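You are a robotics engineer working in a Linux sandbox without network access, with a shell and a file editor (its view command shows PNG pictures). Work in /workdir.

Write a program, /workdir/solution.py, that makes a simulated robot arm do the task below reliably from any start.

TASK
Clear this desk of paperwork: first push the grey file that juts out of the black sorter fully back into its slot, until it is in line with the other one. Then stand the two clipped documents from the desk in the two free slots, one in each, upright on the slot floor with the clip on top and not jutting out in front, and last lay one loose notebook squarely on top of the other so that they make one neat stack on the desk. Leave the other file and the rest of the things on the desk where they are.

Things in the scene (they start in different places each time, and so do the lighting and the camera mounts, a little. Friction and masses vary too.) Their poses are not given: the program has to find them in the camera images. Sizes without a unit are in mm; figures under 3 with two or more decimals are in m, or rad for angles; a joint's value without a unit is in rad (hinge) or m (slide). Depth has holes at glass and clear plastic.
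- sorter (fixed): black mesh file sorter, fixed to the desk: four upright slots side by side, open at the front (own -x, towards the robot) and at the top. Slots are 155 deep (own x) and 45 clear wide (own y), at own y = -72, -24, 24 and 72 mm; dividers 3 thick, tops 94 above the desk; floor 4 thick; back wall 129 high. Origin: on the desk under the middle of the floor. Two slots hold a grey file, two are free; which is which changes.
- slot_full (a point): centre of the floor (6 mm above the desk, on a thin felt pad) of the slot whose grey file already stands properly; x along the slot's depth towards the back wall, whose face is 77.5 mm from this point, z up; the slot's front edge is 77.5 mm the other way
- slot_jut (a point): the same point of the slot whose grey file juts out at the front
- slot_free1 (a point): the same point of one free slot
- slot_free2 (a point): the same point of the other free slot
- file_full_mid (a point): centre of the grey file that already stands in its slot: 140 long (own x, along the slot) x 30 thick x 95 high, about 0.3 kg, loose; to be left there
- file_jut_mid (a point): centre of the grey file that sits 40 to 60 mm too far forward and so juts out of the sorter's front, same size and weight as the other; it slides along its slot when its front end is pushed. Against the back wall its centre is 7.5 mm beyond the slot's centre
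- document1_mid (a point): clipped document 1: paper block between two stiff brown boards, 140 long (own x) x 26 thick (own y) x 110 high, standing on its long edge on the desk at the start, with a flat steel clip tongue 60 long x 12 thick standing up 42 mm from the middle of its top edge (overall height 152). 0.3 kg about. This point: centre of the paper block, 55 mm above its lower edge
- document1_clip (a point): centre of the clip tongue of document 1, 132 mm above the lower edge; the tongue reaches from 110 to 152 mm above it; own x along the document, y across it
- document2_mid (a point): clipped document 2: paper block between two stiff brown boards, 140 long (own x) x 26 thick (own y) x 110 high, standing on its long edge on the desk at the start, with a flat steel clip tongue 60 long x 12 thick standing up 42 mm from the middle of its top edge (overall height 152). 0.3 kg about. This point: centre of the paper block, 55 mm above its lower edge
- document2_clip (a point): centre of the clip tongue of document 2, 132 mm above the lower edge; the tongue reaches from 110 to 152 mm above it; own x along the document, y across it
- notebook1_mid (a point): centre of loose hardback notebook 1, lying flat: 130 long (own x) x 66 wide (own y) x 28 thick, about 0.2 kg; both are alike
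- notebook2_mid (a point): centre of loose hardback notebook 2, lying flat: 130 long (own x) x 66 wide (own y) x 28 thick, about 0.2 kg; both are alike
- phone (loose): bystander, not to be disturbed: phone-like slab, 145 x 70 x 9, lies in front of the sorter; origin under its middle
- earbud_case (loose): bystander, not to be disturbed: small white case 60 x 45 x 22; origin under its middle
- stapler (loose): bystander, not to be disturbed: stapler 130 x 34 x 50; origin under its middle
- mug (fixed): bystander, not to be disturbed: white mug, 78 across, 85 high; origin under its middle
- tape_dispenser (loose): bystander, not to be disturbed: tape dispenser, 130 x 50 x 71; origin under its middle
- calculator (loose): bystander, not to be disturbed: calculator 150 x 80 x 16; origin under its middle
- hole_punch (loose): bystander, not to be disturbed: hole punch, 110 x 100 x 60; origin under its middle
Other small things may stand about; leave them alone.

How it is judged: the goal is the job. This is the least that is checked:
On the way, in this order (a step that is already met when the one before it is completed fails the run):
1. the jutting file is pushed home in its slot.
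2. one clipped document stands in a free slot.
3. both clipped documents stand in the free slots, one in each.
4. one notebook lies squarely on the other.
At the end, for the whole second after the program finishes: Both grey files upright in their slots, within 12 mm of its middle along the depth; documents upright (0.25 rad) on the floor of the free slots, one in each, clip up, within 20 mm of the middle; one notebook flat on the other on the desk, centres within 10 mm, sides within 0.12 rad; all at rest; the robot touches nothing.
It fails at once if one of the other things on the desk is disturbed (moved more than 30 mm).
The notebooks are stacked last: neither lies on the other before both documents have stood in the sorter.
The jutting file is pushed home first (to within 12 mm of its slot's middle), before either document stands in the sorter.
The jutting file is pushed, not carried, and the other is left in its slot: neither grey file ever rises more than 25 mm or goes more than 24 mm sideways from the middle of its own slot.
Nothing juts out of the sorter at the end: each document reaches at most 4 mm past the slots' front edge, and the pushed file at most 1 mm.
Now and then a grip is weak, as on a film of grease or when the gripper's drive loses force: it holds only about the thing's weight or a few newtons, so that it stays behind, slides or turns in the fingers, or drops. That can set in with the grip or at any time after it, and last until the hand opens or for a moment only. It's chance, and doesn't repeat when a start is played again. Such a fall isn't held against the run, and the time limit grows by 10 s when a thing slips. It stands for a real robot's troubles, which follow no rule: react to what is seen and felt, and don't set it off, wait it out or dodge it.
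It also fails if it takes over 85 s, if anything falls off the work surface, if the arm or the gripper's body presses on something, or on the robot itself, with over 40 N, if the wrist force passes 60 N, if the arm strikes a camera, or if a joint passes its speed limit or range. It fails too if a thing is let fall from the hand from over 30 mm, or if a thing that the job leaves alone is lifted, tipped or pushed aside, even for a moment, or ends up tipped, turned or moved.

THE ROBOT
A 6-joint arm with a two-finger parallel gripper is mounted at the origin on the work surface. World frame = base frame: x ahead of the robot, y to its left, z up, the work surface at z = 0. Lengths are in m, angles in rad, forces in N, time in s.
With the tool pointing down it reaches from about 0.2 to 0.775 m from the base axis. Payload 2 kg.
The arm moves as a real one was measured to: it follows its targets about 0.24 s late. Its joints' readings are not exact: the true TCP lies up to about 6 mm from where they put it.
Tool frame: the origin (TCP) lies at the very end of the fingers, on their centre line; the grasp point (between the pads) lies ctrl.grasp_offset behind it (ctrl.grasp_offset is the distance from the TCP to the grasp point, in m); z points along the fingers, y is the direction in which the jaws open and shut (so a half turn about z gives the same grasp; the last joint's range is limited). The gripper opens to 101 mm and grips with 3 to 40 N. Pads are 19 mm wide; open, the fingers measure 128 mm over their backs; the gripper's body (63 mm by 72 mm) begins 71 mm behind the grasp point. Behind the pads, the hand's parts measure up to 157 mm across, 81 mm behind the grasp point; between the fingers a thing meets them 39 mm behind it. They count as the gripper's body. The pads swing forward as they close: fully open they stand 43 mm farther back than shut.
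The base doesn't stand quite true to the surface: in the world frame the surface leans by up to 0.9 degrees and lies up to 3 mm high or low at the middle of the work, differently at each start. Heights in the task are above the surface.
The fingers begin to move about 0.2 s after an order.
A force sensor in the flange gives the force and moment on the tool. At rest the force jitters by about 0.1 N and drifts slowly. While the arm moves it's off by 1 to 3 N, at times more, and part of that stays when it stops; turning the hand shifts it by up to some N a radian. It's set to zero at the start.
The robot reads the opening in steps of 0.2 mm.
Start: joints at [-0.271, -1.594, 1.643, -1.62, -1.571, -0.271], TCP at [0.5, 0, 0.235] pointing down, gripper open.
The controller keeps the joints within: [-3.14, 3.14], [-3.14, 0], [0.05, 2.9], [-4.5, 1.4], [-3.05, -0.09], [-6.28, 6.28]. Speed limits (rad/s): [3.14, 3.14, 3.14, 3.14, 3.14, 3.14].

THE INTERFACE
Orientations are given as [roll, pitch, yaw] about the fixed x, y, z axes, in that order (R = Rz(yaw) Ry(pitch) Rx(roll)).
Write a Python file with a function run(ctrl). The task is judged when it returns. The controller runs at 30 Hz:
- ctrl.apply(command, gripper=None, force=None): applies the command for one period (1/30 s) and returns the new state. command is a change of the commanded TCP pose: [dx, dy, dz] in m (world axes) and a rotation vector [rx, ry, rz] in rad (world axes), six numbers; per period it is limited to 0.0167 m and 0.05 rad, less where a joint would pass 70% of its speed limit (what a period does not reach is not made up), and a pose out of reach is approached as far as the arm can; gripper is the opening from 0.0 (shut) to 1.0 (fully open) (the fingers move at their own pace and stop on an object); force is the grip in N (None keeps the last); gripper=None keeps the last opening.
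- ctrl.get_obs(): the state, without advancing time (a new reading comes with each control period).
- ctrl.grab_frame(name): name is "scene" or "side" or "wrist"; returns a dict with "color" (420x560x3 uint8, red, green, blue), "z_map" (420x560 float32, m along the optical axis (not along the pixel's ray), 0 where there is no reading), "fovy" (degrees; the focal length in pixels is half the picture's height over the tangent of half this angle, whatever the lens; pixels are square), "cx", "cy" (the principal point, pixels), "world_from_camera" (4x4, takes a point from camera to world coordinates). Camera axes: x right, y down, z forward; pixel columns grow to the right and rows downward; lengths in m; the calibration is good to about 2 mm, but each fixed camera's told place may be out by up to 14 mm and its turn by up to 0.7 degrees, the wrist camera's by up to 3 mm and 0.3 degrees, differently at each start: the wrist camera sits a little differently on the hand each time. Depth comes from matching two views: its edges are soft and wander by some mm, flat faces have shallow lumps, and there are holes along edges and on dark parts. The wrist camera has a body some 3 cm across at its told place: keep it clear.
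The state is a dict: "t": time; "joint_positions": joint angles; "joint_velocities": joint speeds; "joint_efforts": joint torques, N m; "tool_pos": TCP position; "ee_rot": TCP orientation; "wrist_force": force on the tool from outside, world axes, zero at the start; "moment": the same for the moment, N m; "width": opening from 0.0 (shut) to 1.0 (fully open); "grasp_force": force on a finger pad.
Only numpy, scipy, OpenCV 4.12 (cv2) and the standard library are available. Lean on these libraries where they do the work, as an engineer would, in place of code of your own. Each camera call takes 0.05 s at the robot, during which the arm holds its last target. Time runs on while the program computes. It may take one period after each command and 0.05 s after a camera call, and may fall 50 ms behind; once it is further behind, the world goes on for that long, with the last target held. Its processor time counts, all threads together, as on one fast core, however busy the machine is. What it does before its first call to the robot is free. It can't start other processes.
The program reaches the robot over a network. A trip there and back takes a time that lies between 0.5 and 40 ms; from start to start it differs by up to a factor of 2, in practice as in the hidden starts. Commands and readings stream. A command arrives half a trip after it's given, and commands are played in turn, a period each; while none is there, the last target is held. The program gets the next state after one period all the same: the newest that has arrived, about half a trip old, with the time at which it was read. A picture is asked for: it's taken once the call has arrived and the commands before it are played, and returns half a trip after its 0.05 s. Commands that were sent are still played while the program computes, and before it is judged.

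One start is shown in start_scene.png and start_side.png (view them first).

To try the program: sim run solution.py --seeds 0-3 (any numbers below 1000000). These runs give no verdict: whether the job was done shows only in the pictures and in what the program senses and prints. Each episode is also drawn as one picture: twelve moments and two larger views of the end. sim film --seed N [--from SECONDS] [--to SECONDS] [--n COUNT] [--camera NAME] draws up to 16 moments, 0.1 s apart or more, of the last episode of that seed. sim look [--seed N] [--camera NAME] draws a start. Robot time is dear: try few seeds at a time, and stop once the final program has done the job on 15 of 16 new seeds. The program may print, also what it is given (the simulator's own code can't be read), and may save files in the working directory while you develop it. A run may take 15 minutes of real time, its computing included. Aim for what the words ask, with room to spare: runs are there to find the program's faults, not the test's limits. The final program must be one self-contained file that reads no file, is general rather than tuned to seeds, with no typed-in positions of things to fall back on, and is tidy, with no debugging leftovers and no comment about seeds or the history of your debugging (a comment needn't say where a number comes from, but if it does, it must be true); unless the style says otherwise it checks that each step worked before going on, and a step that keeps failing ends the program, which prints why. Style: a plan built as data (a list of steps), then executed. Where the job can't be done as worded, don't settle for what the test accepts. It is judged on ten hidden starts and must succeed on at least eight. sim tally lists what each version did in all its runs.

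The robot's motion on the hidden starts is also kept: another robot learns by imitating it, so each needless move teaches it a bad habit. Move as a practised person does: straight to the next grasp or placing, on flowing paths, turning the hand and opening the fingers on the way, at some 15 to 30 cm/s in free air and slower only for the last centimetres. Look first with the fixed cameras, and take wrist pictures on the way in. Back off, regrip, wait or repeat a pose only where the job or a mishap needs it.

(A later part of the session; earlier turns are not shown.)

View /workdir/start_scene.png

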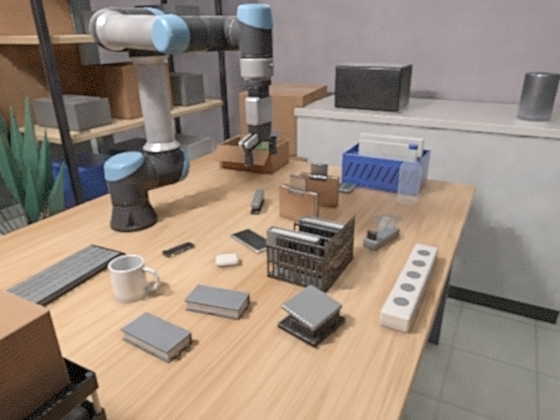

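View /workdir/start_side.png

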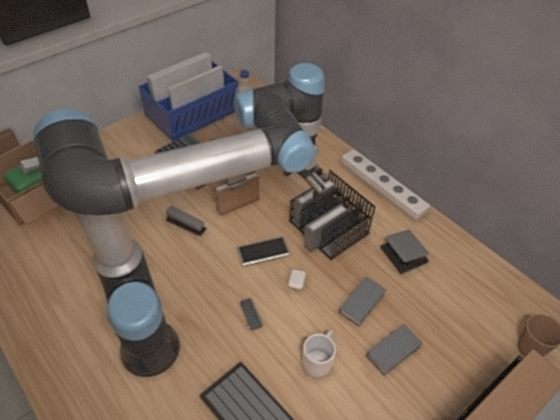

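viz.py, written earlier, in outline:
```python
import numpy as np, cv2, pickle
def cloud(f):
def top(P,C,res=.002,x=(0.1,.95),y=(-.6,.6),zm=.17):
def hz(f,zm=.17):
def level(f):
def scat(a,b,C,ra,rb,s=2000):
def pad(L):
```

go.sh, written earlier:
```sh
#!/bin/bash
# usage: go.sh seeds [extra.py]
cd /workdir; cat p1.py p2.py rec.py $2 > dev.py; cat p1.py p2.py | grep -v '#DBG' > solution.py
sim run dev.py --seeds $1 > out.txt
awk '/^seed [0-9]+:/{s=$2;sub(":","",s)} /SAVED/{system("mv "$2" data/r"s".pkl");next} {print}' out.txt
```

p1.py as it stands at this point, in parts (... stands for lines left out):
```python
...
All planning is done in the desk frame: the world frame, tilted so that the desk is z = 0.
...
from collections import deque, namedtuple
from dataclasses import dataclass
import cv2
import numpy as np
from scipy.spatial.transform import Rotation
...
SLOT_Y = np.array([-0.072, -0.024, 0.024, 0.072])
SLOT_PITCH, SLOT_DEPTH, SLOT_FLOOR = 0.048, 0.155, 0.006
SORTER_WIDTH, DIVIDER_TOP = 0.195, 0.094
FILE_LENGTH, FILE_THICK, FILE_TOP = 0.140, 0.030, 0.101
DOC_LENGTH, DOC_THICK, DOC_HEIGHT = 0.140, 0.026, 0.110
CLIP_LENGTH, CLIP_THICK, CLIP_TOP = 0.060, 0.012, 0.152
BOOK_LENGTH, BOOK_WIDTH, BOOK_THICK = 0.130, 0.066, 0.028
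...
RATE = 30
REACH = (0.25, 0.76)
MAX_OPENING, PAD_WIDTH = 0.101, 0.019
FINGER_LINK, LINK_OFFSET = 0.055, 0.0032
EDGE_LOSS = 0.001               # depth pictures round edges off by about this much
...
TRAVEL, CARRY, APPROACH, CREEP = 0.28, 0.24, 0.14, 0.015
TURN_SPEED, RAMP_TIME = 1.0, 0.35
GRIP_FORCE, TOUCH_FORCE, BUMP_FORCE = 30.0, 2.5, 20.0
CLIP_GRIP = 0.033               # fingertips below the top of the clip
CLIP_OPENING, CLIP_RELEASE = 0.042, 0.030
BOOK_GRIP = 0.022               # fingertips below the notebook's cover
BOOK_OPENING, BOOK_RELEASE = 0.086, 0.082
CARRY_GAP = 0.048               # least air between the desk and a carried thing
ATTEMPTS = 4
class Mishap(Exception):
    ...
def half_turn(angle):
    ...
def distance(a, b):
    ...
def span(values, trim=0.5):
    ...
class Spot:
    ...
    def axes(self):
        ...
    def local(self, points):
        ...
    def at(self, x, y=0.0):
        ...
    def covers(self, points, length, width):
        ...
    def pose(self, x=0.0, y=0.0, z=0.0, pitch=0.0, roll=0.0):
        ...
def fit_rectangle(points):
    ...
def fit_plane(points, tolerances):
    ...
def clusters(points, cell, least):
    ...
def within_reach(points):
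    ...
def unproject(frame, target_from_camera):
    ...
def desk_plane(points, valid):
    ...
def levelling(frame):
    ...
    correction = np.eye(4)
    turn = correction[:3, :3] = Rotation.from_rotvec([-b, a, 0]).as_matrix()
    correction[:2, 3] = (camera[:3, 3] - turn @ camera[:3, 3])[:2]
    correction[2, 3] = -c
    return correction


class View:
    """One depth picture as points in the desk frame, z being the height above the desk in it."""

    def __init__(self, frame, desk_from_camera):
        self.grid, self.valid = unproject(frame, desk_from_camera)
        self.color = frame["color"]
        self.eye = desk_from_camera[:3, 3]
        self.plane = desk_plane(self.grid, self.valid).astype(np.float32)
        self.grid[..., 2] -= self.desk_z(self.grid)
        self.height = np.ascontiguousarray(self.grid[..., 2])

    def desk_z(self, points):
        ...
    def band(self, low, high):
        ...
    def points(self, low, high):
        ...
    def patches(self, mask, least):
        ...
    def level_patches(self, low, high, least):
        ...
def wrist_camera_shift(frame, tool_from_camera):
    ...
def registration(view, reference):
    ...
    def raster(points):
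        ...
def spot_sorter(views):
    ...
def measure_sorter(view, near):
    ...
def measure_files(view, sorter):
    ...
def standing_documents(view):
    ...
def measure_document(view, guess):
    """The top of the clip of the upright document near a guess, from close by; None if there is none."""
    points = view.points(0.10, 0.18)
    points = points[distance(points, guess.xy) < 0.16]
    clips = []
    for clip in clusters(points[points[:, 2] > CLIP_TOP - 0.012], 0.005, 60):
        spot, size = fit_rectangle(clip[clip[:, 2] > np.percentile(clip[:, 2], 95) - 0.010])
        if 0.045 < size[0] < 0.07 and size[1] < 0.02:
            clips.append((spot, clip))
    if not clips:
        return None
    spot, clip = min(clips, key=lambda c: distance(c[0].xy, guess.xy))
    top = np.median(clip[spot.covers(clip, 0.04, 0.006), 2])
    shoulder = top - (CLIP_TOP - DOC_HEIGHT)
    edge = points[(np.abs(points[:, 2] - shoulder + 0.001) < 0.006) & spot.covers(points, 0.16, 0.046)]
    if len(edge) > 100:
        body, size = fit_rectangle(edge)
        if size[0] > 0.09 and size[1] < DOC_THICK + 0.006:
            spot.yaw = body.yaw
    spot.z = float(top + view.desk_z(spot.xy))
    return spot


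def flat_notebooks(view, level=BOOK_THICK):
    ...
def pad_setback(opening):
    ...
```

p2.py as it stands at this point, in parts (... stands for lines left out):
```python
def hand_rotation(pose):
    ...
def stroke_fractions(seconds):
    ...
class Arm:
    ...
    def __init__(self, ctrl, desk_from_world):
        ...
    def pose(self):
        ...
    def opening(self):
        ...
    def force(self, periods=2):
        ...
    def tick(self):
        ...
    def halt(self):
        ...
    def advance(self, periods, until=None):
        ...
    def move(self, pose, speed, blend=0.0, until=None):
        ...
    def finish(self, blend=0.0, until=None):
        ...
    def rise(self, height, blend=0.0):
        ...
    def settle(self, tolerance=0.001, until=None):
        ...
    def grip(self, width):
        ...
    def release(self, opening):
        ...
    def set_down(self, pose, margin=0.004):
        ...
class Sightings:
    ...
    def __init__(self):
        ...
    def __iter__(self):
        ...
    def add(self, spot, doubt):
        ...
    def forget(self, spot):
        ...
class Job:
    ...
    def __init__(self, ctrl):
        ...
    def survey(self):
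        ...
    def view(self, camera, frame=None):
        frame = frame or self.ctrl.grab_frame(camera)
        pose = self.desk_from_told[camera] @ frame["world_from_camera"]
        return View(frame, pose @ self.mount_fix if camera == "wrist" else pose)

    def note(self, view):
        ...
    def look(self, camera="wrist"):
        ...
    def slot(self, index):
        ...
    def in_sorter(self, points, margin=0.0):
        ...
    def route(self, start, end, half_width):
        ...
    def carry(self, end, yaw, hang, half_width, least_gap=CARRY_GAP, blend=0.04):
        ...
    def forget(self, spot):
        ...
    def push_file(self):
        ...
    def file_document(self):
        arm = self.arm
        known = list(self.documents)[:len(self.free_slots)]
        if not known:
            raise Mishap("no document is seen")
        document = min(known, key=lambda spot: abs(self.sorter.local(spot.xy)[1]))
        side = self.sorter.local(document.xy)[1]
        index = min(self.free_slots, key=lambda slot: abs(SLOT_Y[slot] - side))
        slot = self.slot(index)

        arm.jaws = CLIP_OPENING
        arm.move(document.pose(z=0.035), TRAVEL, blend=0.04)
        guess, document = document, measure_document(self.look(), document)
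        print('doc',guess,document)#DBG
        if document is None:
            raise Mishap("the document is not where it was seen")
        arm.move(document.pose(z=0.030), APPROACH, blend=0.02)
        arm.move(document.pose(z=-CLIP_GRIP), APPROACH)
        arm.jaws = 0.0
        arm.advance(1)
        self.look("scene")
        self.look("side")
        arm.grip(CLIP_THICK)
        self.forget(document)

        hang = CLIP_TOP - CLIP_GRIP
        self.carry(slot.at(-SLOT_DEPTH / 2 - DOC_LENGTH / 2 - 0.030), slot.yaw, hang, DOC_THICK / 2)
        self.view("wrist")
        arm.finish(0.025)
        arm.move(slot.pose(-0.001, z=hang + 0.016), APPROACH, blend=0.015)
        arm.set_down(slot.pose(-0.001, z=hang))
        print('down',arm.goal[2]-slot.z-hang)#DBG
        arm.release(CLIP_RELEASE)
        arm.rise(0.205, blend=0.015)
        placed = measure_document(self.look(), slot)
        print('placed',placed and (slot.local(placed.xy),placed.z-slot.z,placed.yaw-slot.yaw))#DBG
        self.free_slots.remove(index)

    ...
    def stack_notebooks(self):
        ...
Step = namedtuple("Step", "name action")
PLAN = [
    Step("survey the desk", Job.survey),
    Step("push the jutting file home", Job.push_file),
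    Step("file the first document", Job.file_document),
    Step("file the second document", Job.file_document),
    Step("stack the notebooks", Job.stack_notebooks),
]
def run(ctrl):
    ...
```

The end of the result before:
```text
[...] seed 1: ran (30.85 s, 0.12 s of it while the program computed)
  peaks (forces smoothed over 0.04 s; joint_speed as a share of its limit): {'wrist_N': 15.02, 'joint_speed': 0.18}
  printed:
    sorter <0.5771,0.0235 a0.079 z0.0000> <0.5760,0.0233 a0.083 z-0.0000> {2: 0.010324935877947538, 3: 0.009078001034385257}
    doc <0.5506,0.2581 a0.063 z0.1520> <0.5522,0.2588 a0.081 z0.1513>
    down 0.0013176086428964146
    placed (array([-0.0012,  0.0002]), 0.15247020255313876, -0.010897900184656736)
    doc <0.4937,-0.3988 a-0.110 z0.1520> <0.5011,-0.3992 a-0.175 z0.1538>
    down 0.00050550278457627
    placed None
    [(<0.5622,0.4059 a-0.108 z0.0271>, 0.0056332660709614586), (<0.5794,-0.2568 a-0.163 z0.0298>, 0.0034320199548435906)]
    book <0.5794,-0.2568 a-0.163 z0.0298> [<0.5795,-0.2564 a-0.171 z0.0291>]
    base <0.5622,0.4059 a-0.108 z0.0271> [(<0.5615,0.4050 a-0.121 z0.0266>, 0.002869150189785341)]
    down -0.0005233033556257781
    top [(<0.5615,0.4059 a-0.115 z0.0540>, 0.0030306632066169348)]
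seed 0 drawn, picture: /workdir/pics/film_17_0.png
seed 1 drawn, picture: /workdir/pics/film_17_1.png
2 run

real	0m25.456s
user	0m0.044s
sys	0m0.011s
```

```bash
cd /workdir; cat > show.py <<'E'
from viz import *
import sys
F,L=pickle.load(open(f'data/r{sys.argv[1]}.pkl','rb'))
t0=float(sys.argv[2]) if len(sys.argv)>2 else 0;t1=float(sys.argv[3]) if len(sys.argv)>3 else 999
im=[]
for i,(n,f,o) in enumerate(F):
    if n=='wrist' and t0<=o['t']<=t1:
        I=np.ascontiguousarray(f['color'][...,::-1]);cv2.putText(I,f"{i} t={o['t']:.1f}",(5,20),0,.7,(0,255,0),2);im.append(cv2.resize(I,None,fx=.8,fy=.8))
im=im[:16]
L=[l for l in L if t0<=l[2]['t']<=t1]
t=np.array([l[2]['t'] for l in L]);g=lambda k:np.array([l[2][k] for l in L])
def plot(Y,lo,hi,name,H=150):
    W=1800;I=np.full((H,W,3),255,np.uint8);X=(t-t[0])/(t[-1]-t[0])*W
    for s in range(int(t[0])+1,int(t[-1])+1):
        x=int((s-t[0])/(t[-1]-t[0])*W);cv2.line(I,(x,0),(x,H),(220,)*3);cv2.putText(I,str(s),(x,H-3),0,.35,0)
    y0=int(hi/(hi-lo)*H);cv2.line(I,(0,y0),(W,y0),(180,)*3)
    for y,c in zip(Y,[(0,0,255),(0,160,0),(255,0,0)]): cv2.polylines(I,[np.c_[X,(hi-y)/(hi-lo)*H].astype(np.int32)],False,c)
    cv2.putText(I,f'{name} {lo}..{hi}',(5,15),0,.5,0);return I
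p=g('tool_pos');v=np.linalg.norm(np.gradient(p,axis=0),axis=1)/np.maximum(np.gradient(t),1e-3)
P=[plot(g('wrist_force').T,-12,12,'F',200),plot([g('width')*101,g('grasp_force')],0,102,'width,gf'),plot([v,p[:,2]],0,.4,'v,z'),plot(g('moment').T,-1,1,'M')]
cv2.imwrite('pics/a.png',vpad([pad(im[i:i+4]) for i in range(0,len(im),4)]+P))
E
python3 show.py 0; cp pics/a.png pics/b.png; python3 show.py 1
```

View /workdir/pics/film_17_1.png

View /workdir/pics/a.png

View /workdir/pics/b.png

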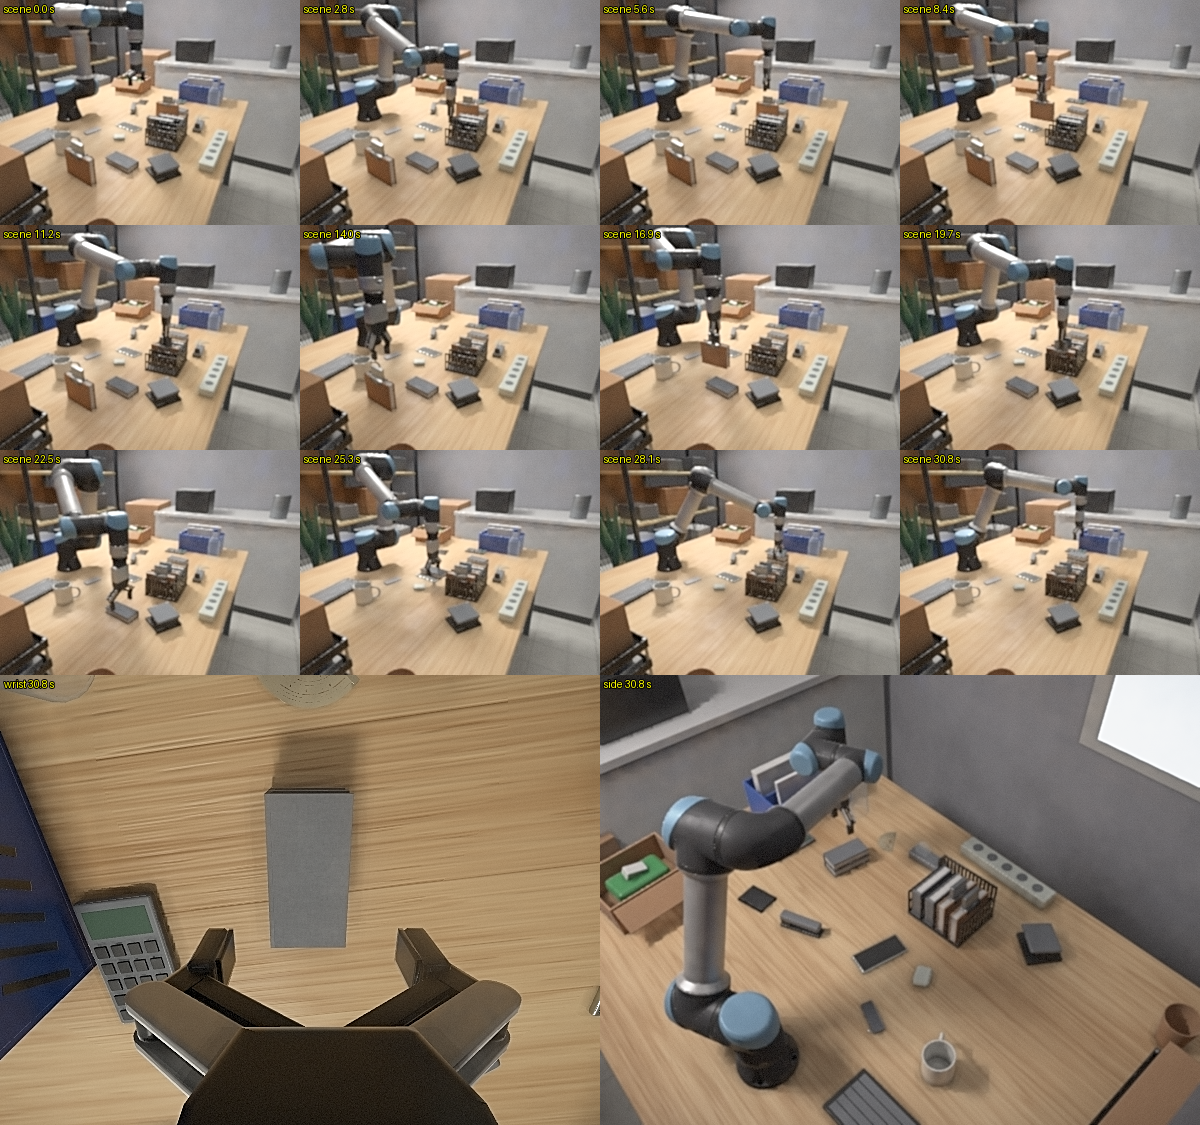

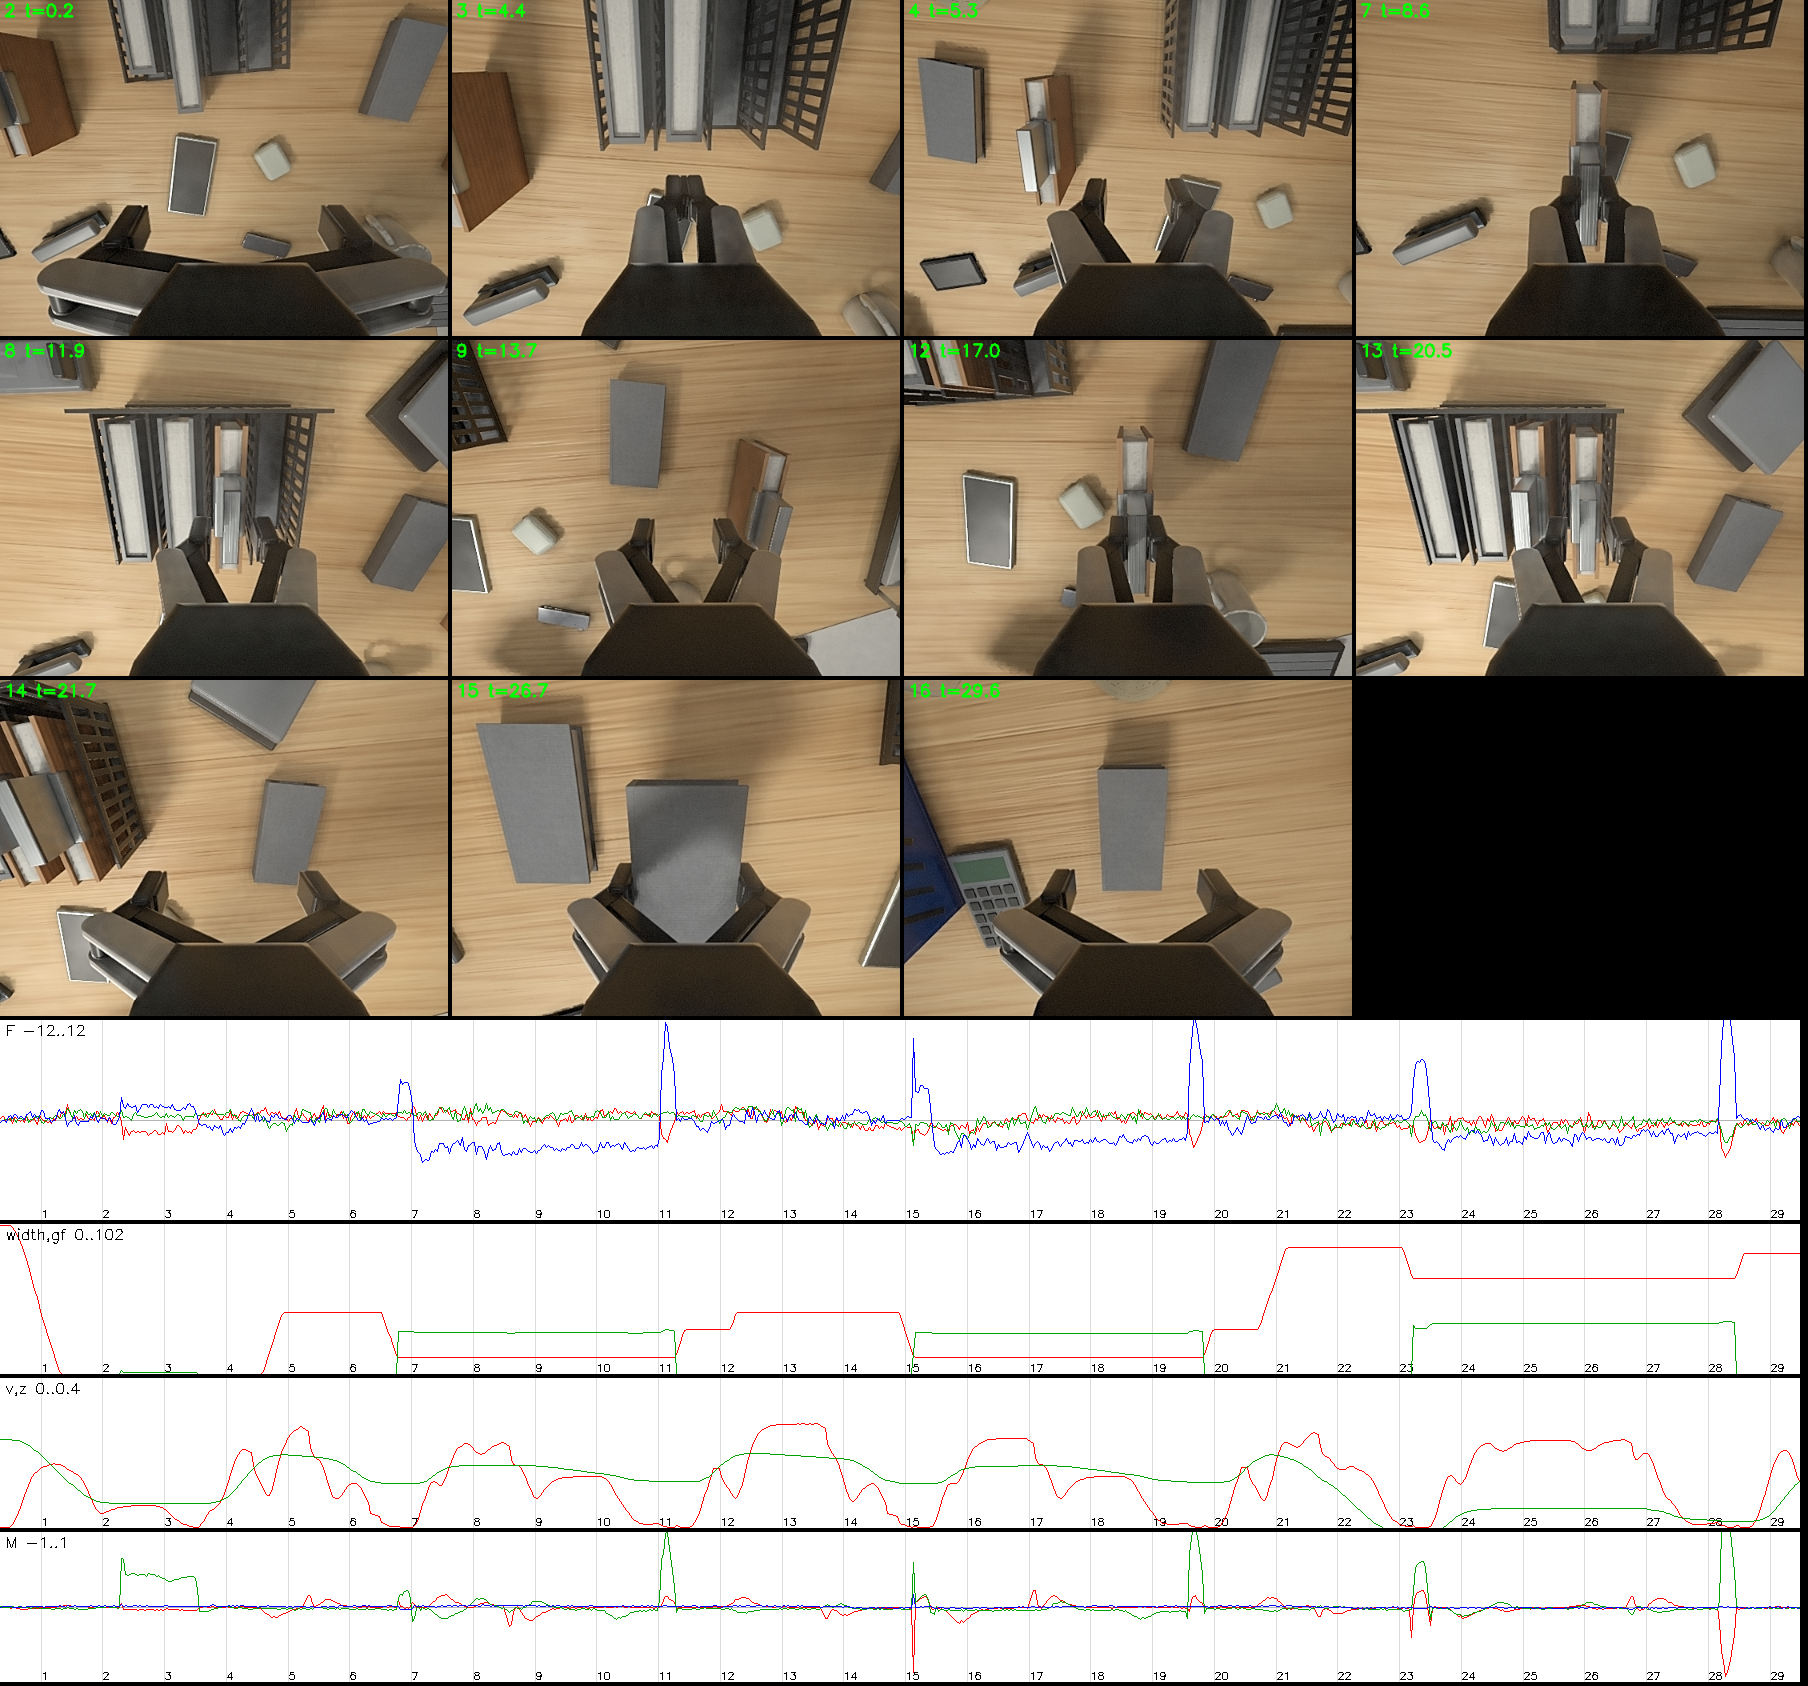

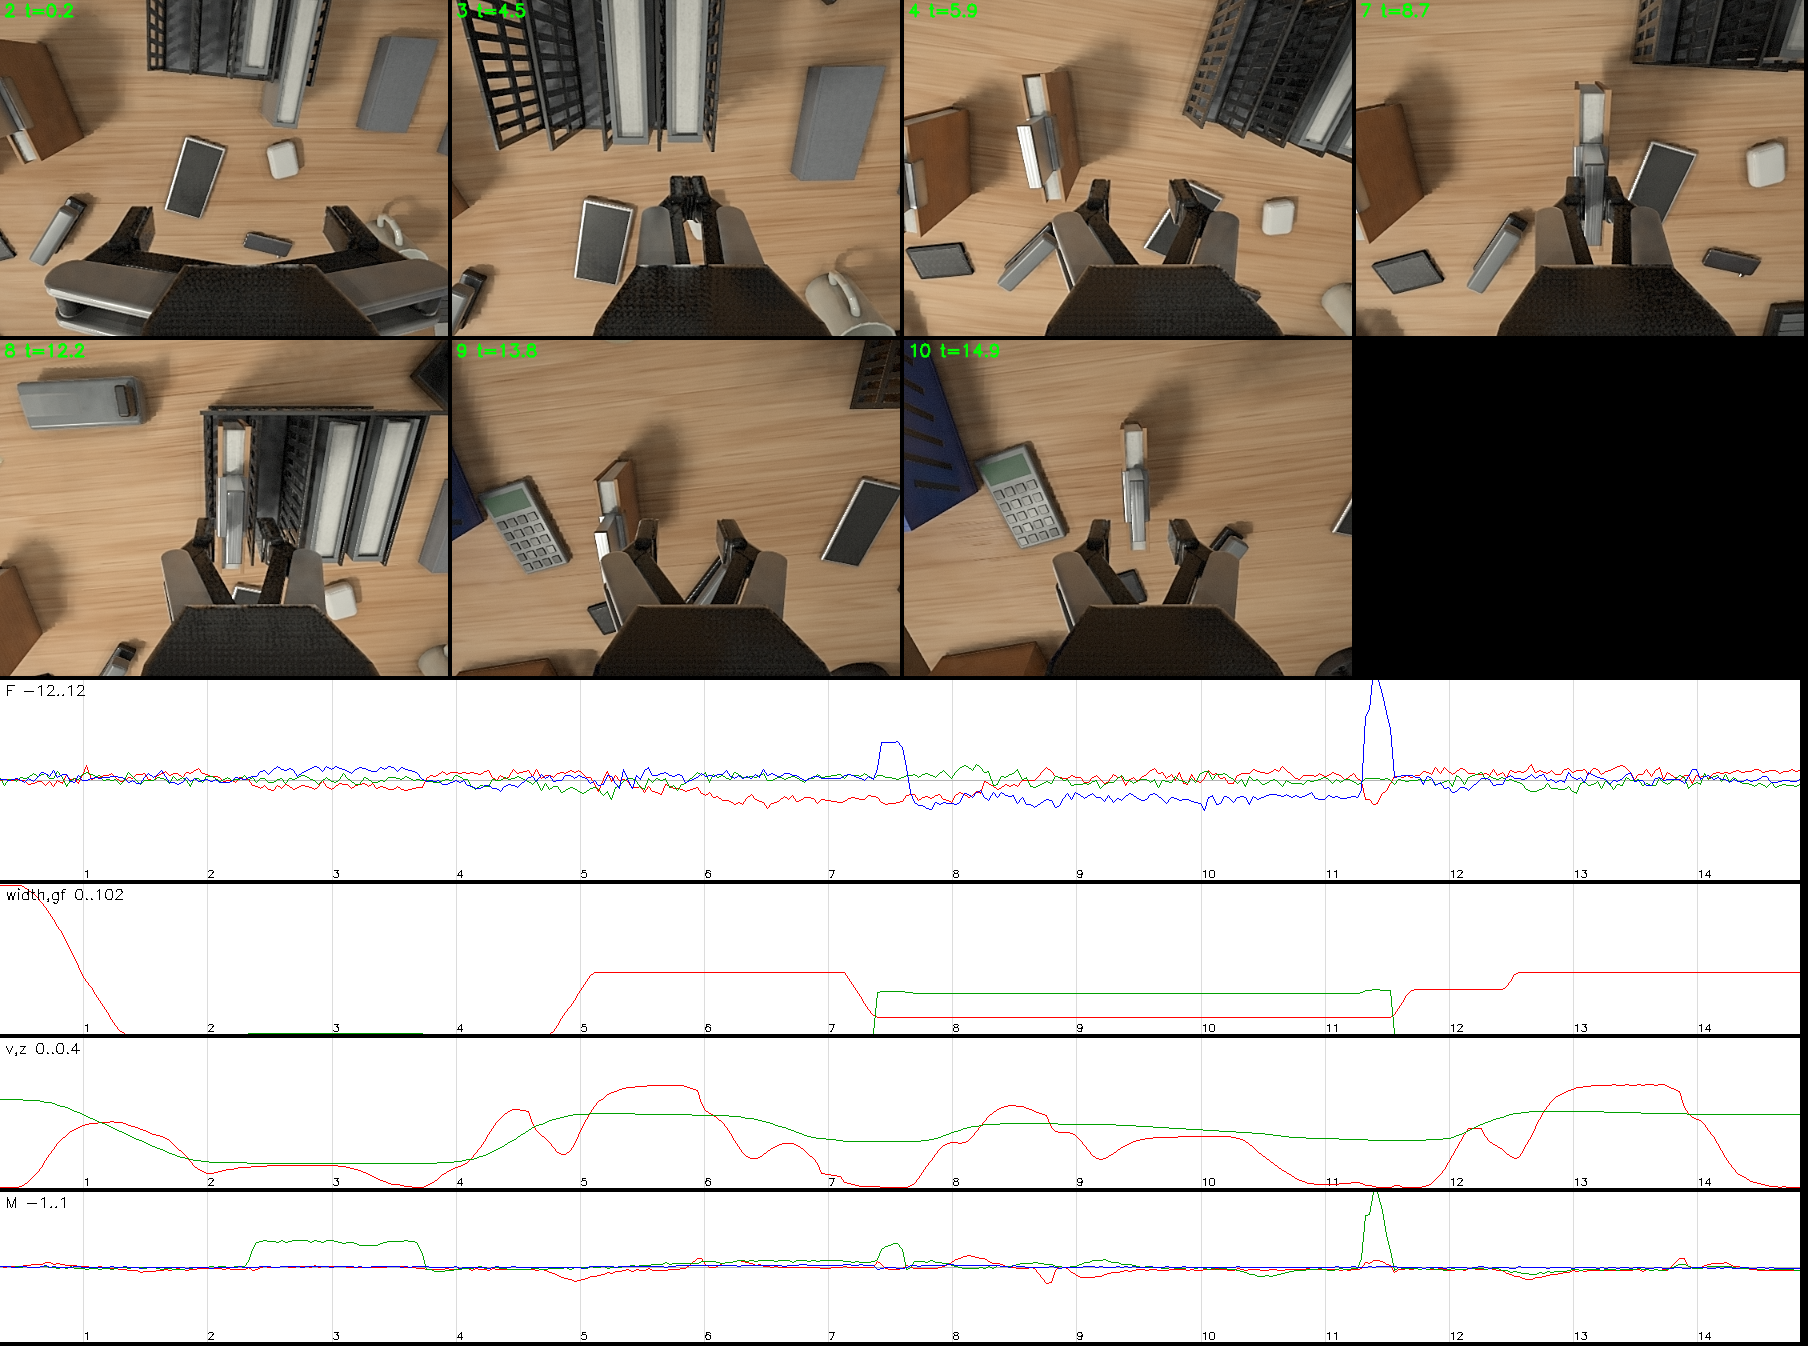

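```bash
cd /workdir; python3 - <<'E'
s=open('p1.py').read()
s=s.replace('''    def __init__(self, frame, desk_from_camera):
        self.grid, self.valid = unproject(frame, desk_from_camera)
''','''    def __init__(self, frame, desk_from_camera, tool_from_camera=None, opening=0.0):
        self.grid, self.valid = unproject(frame, desk_from_camera)
        if tool_from_camera is not None:
            self.in_tool = cv2.transform(self.grid, (tool_from_camera @ np.linalg.inv(desk_from_camera))[:3])
            self.valid &= ~on_hand(self.in_tool, opening)
''')
s=s.replace('''class View:''','''def on_hand(points, opening):
    """Which points, given in tool axes, lie on the gripper itself."""
    x, y, z = cv2.split(points)
    behind, outward = -z - float(pad_setback(opening)), np.abs(y) - float(opening) / 2
    fingers = (behind > -0.012) & (np.abs(x) < 0.02) & (outward > -0.002) & (outward < 0.035)
    return fingers | ((behind > 0.04) & (np.abs(x) < 0.045) & (np.abs(y) < 0.09))


class View:''')
s=s.replace("if 0.045 < size[0] < 0.07 and size[1] < 0.02:","if 0.052 < size[0] < 0.07 and size[1] < 0.02:")
open('p1.py','w').write(s)
s=open('p2.py').read()
s=s.replace('''        return View(frame, pose @ self.mount_fix if camera == "wrist" else pose)''','''        if camera == "wrist":
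            return View(frame, pose @ self.mount_fix, self.tool_from_camera, self.arm.opening)
        return View(frame, pose)''')
s=s.replace('''        arm.move(document.pose(z=0.035), TRAVEL, blend=0.04)
        guess, document = document, measure_document(self.look(), document)
''','''        arm.move(document.pose(-0.02, z=0.05), TRAVEL, blend=0.02)
        guess, document = document, measure_document(self.look(), document)
        if document is None:
            print('second look')#DBG
            arm.settle(0.005)
            document = measure_document(self.look(), guess)
''').replace("arm.move(document.pose(z=0.030), APPROACH, blend=0.02)","arm.move(document.pose(z=0.018), APPROACH, blend=0.025)")
open('p2.py','w').write(s)
E
time ./go.sh 2-9
```

```text
seed 2: ran (31.31 s, 0.13 s of it while the program computed)
  peaks (forces smoothed over 0.04 s; joint_speed as a share of its limit): {'wrist_N': 12.8, 'joint_speed': 0.22}
  printed:
    sorter <0.5514,-0.0060 a-0.076 z-0.0000> <0.5501,-0.0054 a-0.080 z-0.0000> {1: 0.008588045985217885, 2: 0.010901119330525112}
    doc <0.4668,-0.2601 a0.092 z0.1520> <0.4682,-0.2657 a0.078 z0.1523>
    down 0.00047097617679632553
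    placed (array([-0.0011, -0.0008]), 0.1520967502079864, -0.004095041499161595)
    doc <0.5279,0.4045 a0.015 z0.1520> <0.5243,0.4112 a-0.017 z0.1514>
    down 0.0003784183404427349
    placed (array([-0.0007,  0.0001]), 0.1519670662349902, 0.024835410054587365)
    [(<0.5131,-0.4049 a0.148 z0.0284>, 0.005788265543635214), (<0.4958,0.2653 a-0.025 z0.0279>, 0.005303679966485397)]
    book <0.4958,0.2653 a-0.025 z0.0279> [<0.4954,0.2658 a-0.032 z0.0275>]
    base <0.5131,-0.4049 a0.148 z0.0284> [(<0.5132,-0.4050 a0.159 z0.0286>, 0.0037175680320107873)]
    down 0.0006178533796378921
    top [(<0.5126,-0.4058 a0.154 z0.0565>, 0.002918175168079684)]
seed 3: ran (31.94 s, 0.2 s of it while the program computed)
  peaks (forces smoothed over 0.04 s; joint_speed as a share of its limit): {'wrist_N': 20.07, 'joint_speed': 0.19}
  printed:
    sorter <0.5373,-0.0145 a0.020 z0.0000> <0.5364,-0.0152 a0.021 z-0.0002> {1: 0.010356647456000671, 2: 0.01252131933712431}
    doc <0.4839,-0.3979 a0.148 z0.1520> <0.4876,-0.4008 a0.114 z0.1536>
    down 0.00034080907142669536
    placed (array([-0.0004, -0.0001]), 0.15238474574009434, 0.003683271041764462)
    doc <0.5151,0.4199 a-0.079 z0.1520> <0.5180,0.4144 a-0.101 z0.1494>
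    down 0.00036147107096570763
    placed (array([-0.0007,  0.0004]), 0.15149820637087894, -0.0006235701865711166)
    [(<0.4514,-0.2520 a-0.158 z0.0296>, 0.0050772929892014184), (<0.5753,0.2618 a0.046 z0.0253>, 0.004611492444592498)]
    book <0.5753,0.2618 a0.046 z0.0253> [<0.5767,0.2603 a0.057 z0.0264>]
    base <0.4514,-0.2520 a-0.158 z0.0296> [(<0.4506,-0.2511 a-0.154 z0.0284>, 0.0036873899254360465)]
    down 0.0017367589897486074
    top [(<0.4505,-0.2505 a-0.153 z0.0570>, 0.003717032258194586)]
seed 4: ran (29.2 s, 0.13 s of it while the program computed)
  peaks (forces smoothed over 0.04 s; joint_speed as a share of its limit): {'wrist_N': 14.28, 'joint_speed': 0.17}
  printed:
    sorter <0.5675,0.0177 a-0.073 z-0.0000> <0.5672,0.0180 a-0.080 z0.0000> {1: 0.009334105220348471, 3: 0.01074123245341876}
    second look
    doc <0.4562,0.2577 a-0.041 z0.1520> <0.4561,0.2589 a-0.071 z0.1512>
    down 0.0011278748079343592
    placed (array([-0.0008,  0.    ]), 0.15302977372080429, 0.023385516176248816)
    doc <0.4806,0.4137 a0.143 z0.1520> <0.4812,0.4132 a0.149 z0.1510>
    down 0.0021985887820775984
    placed (array([-0.0013,  0.0001]), 0.15359844179199736, 0.008079130969072618)
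    [(<0.5954,-0.2421 a0.039 z0.0280>, 0.005021318127724405), (<0.5065,-0.4040 a-0.096 z0.0283>, 0.00953498934976425)]
    book <0.5954,-0.2421 a0.039 z0.0280> [<0.5949,-0.2419 a0.027 z0.0294>]
    base <0.5065,-0.4040 a-0.096 z0.0283> [(<0.5067,-0.4059 a-0.133 z0.0306>, 0.0033693913777692597)]
    down 0.0001579689223100214
    top [(<0.5067,-0.4052 a-0.131 z0.0588>, 0.003454383654146964)]
seed 5: ran (31.62 s, 0.11 s of it while the program computed)
  peaks (forces smoothed over 0.04 s; joint_speed as a share of its limit): {'wrist_N': 17.66, 'joint_speed': 0.18}
  printed:
    sorter <0.5791,0.0203 a-0.039 z-0.0000> <0.5779,0.0202 a-0.039 z-0.0000> {1: 0.011047828118892326, 3: 0.009738273991647835}
    doc <0.5478,0.2637 a0.138 z0.1520> <0.5505,0.2631 a0.086 z0.1511>
    down 0.00025128032330339056
    placed (array([-0.0006,  0.0004]), 0.15170618687353052, 0.007549131271829088)
    doc <0.5433,-0.4088 a0.178 z0.1520> <0.5447,-0.4109 a0.129 z0.1529>
    down 0.0001008734234577563
    placed (array([-0.0012, -0.0003]), 0.15210091873571413, -0.00014221111437419387)
    [(<0.5084,0.4034 a-0.197 z0.0271>, 0.005440643790285338), (<0.5837,-0.2694 a-0.070 z0.0289>, 0.004556658915496449)]
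    book <0.5837,-0.2694 a-0.070 z0.0289> [<0.5832,-0.2682 a-0.073 z0.0284>]
    base <0.5084,0.4034 a-0.197 z0.0271> [(<0.5075,0.4028 a-0.202 z0.0268>, 0.0029526312818226597)]
    down -0.00011142992771393315
    top [(<0.5078,0.4034 a-0.193 z0.0543>, 0.0033137717972214764)]
seed 6: ran (29.72 s, 0.11 s of it while the program computed)
  peaks (forces smoothed over 0.04 s; joint_speed as a share of its limit): {'wrist_N': 13.08, 'joint_speed': 0.18}
  printed:
    sorter <0.5711,-0.0126 a0.067 z-0.0000> <0.5712,-0.0143 a0.073 z0.0001> {1: 0.01233980719020035, 3: 0.011186183552943613}
    doc <0.5885,0.2604 a0.038 z0.1520> <0.5961,0.2568 a0.031 z0.1506>
    down 0.00034706662269724797
    placed (array([-0.0008,  0.0004]), 0.1516200770744681, 0.018041011064715257)
    doc <0.5088,0.4009 a-0.054 z0.1520> <0.5083,0.4017 a-0.062 z0.1496>
    down 0.0009664396345004517
    placed (array([-0.0006,  0.0003]), 0.15206744029434768, -0.004345899726708374)
    [(<0.4740,-0.2482 a0.198 z0.0280>, 0.005926196382432353), (<0.4876,-0.3945 a0.086 z0.0284>, 0.00790088674480938)]
    book <0.4740,-0.2482 a0.198 z0.0280> [<0.4743,-0.2492 a0.194 z0.0288>]
    base <0.4876,-0.3945 a0.086 z0.0284> [(<0.4874,-0.3967 a0.092 z0.0293>, 0.00600686543541562)]
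    down 0.0010568692708259608
    top [(<0.4870,-0.3963 a0.091 z0.0577>, 0.00420809956092727)]
seed 7: ran (29.26 s, 0.17 s of it while the program computed)
  peaks (forces smoothed over 0.04 s; joint_speed as a share of its limit): {'wrist_N': 14.78, 'joint_speed': 0.19}
  printed:
    sorter <0.5554,-0.0104 a0.073 z0.0000> <0.5549,-0.0109 a0.077 z0.0000> {0: 0.010423787526822936, 2: 0.01214061312291283}
    doc <0.4794,-0.2455 a0.130 z0.1520> <0.4799,-0.2491 a0.085 z0.1524>
    down 0.0005712560968265945
    placed (array([-0.0014, -0.0005]), 0.15221016194935072, 0.010112297545962726)
    doc <0.4861,-0.3975 a-0.141 z0.1520> <0.4933,-0.4041 a-0.168 z0.1529>
    down 7.710588056653034e-07
    placed (array([-0.0011, -0.0005]), 0.15186348347759596, -0.006596832864006849)
    [(<0.4625,0.4124 a-0.181 z0.0268>, 0.023571684384550814), (<0.4724,0.2553 a0.112 z0.0278>, 0.005806631713023189)]
    book <0.4724,0.2553 a0.112 z0.0278> [<0.4727,0.2565 a0.126 z0.0271>]
    base <0.4615,0.4032 a-0.068 z0.0270> [(<0.4616,0.4030 a-0.065 z0.0265>, 0.0035200012605361986)]
    down 0.0006453700635616899
    top [(<0.4615,0.4041 a-0.073 z0.0541>, 0.0038025379369197587)]
seed 8: ran (30.87 s, 0.12 s of it while the program computed)
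  peaks (forces smoothed over 0.04 s; joint_speed as a share of its limit): {'wrist_N': 14.61, 'joint_speed': 0.18}
  printed:
    sorter <0.5592,-0.0216 a0.089 z0.0000> <0.5579,-0.0234 a0.098 z0.0003> {0: 0.012677762240463172, 1: 0.011461395126889807}
    doc <0.4562,-0.2486 a0.101 z0.1520> <0.4829,-0.3965 a-0.101 z0.1523>
    down 0.00012544177197625073
    placed (array([ 0.0011, -0.0008]), 0.1521076056620419, -0.011031453041600733)
    second look
    doc <0.4562,-0.2486 a0.101 z0.1520> <0.4572,-0.2527 a0.105 z0.1524>
    down 0.0004602637575577967
    placed (array([-0.0007, -0.    ]), 0.1520599420545218, 0.009110017637911708)
    [(<0.5763,0.2603 a-0.043 z0.0280>, 0.005445366936396285), (<0.5303,0.4051 a0.217 z0.0276>, 0.020672505233253907)]
    book <0.5763,0.2603 a-0.043 z0.0280> [<0.5760,0.2614 a-0.047 z0.0278>]
    base <0.5242,0.4038 a0.206 z0.0279> [(<0.5238,0.4037 a0.198 z0.0280>, 0.003753644374937748)]
    down 0.00017736634306507806
    top [(<0.5231,0.4036 a0.208 z0.0555>, 0.0032058241376567986)]
seed 9: ran (28.97 s, 0.11 s of it while the program computed)
  peaks (forces smoothed over 0.04 s; joint_speed as a share of its limit): {'wrist_N': 11.19, 'joint_speed': 0.18}
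  printed:
    sorter <0.5758,0.0027 a-0.011 z-0.0000> <0.5736,0.0038 a-0.023 z-0.0003> {1: 0.009108072402641713, 3: 0.010877581132972339}
    doc <0.5138,-0.2357 a0.040 z0.1520> <0.5149,-0.2409 a-0.007 z0.1526>
    down 0.0004112073563009855
    placed (array([-0.0013, -0.0004]), 0.1523719765702673, 0.011531280423587247)
    doc <0.5407,-0.3933 a0.155 z0.1520> <0.5446,-0.3969 a0.137 z0.1532>
    down 0.00029872348382127545
    placed (array([-0.0013, -0.0001]), 0.15212608531993574, 0.006090841790718442)
    [(<0.5597,0.4136 a-0.016 z0.0270>, 0.016557789755600003), (<0.5414,0.2717 a0.008 z0.0276>, 0.004557336633337825)]
    book <0.5414,0.2717 a0.008 z0.0276> [<0.5417,0.2722 a-0.005 z0.0271>]
    base <0.5582,0.4076 a0.020 z0.0271> [(<0.5582,0.4072 a0.026 z0.0270>, 0.004232202561255338)]
    down -0.0005686384866253301
    top [(<0.5567,0.4075 a0.036 z0.0546>, 0.0034369413233380497)]
seed 2 drawn, picture: /workdir/pics/film_25_2.png
seed 3 drawn, picture: /workdir/pics/film_25_3.png
seed 4 drawn, picture: /workdir/pics/film_25_4.png
seed 5 drawn, picture: /workdir/pics/film_25_5.png
seed 6 drawn, picture: /workdir/pics/film_25_6.png
seed 7 drawn, picture: /workdir/pics/film_25_7.png
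seed 8 drawn, picture: /workdir/pics/film_25_8.png
seed 9 drawn, picture: /workdir/pics/film_25_9.png
8 run

real	0m59.134s
user	0m0.062s
sys	0m0.004s
```

```bash
cd /workdir; cat > gf.py <<'E'
import pickle,sys,numpy as np
from scipy.ndimage import label
for s in sys.argv[1:]:
    F,L=pickle.load(open(f'data/r{s}.pkl','rb'))
    g=lambda k:np.array([l[2][k] for l in L]);w=g('width')*101;gf=g('grasp_force');t=g('t');p=g('tool_pos')
    m=(np.array([l[1] for l in L])==0)&(w>5)&(abs(np.gradient(w))<.3)&(gf>0)
    lab,n=label(m);print(s,[f"t{t[k][0]:.1f}-{t[k][-1]:.1f} gf{gf[k].min():.0f}-{gf[k].max():.0f} w{w[k].min():.1f}-{w[k].max():.1f} z{p[k,2].max():.3f}" for k in (lab==i for i in range(1,n+1)) if k.sum()>3])
E
python3 gf.py 1 2 3 4 5 6 7 8 9; python3 show.py 8
```

View /workdir/pics/a.png

```text
1 ['t6.8-11.1 gf28-29 w11.3-11.3 z0.167', 't15.2-19.6 gf27-29 w11.3-11.3 z0.166', 't23.3-28.2 gf31-35 w65.0-65.2 z0.053']
2 ['t7.3-11.2 gf27-28 w11.3-11.3 z0.163', 't15.7-20.2 gf27-29 w11.3-11.3 z0.168', 't23.9-28.7 gf30-35 w65.0-65.2 z0.052']
3 ['t7.6-11.9 gf27-29 w11.3-11.3 z0.163', 't16.6-21.2 gf28-30 w11.1-11.1 z0.168', 't24.8-29.3 gf31-36 w64.8-65.0 z0.087']
4 ['t7.6-11.4 gf27-28 w11.3-11.3 z0.166', 't15.7-20.5 gf27-29 w11.3-11.3 z0.166', 't24.0-26.6 gf31-35 w65.2-65.2 z0.049']
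5 ['t7.3-11.4 gf27-29 w11.3-11.3 z0.166', 't15.8-20.4 gf28-29 w11.3-11.3 z0.161', 't24.1-29.0 gf30-35 w65.0-65.2 z0.053']
6 ['t7.3-11.7 gf28-29 w11.1-11.1 z0.173', 't15.9-21.0 gf28-29 w11.1-11.1 z0.174', 't24.8-27.1 gf30-35 w64.8-65.0 z0.054']
7 ['t7.4-11.3 gf27-29 w11.3-11.3 z0.166', 't15.5-20.5 gf27-29 w11.3-11.3 z0.167', 't24.2-26.6 gf30-35 w65.0-65.2 z0.057']
8 ['t8.0-13.7 gf27-29 w11.3-11.3 z0.296', 't18.1-22.3 gf27-29 w11.3-11.3 z0.166', 't25.9-28.3 gf31-35 w65.0-65.2 z0.050']
9 ['t7.4-11.2 gf27-29 w11.3-11.3 z0.166', 't15.2-20.1 gf27-28 w11.3-11.3 z0.167', 't23.9-26.4 gf30-35 w65.0-65.2 z0.050']
```

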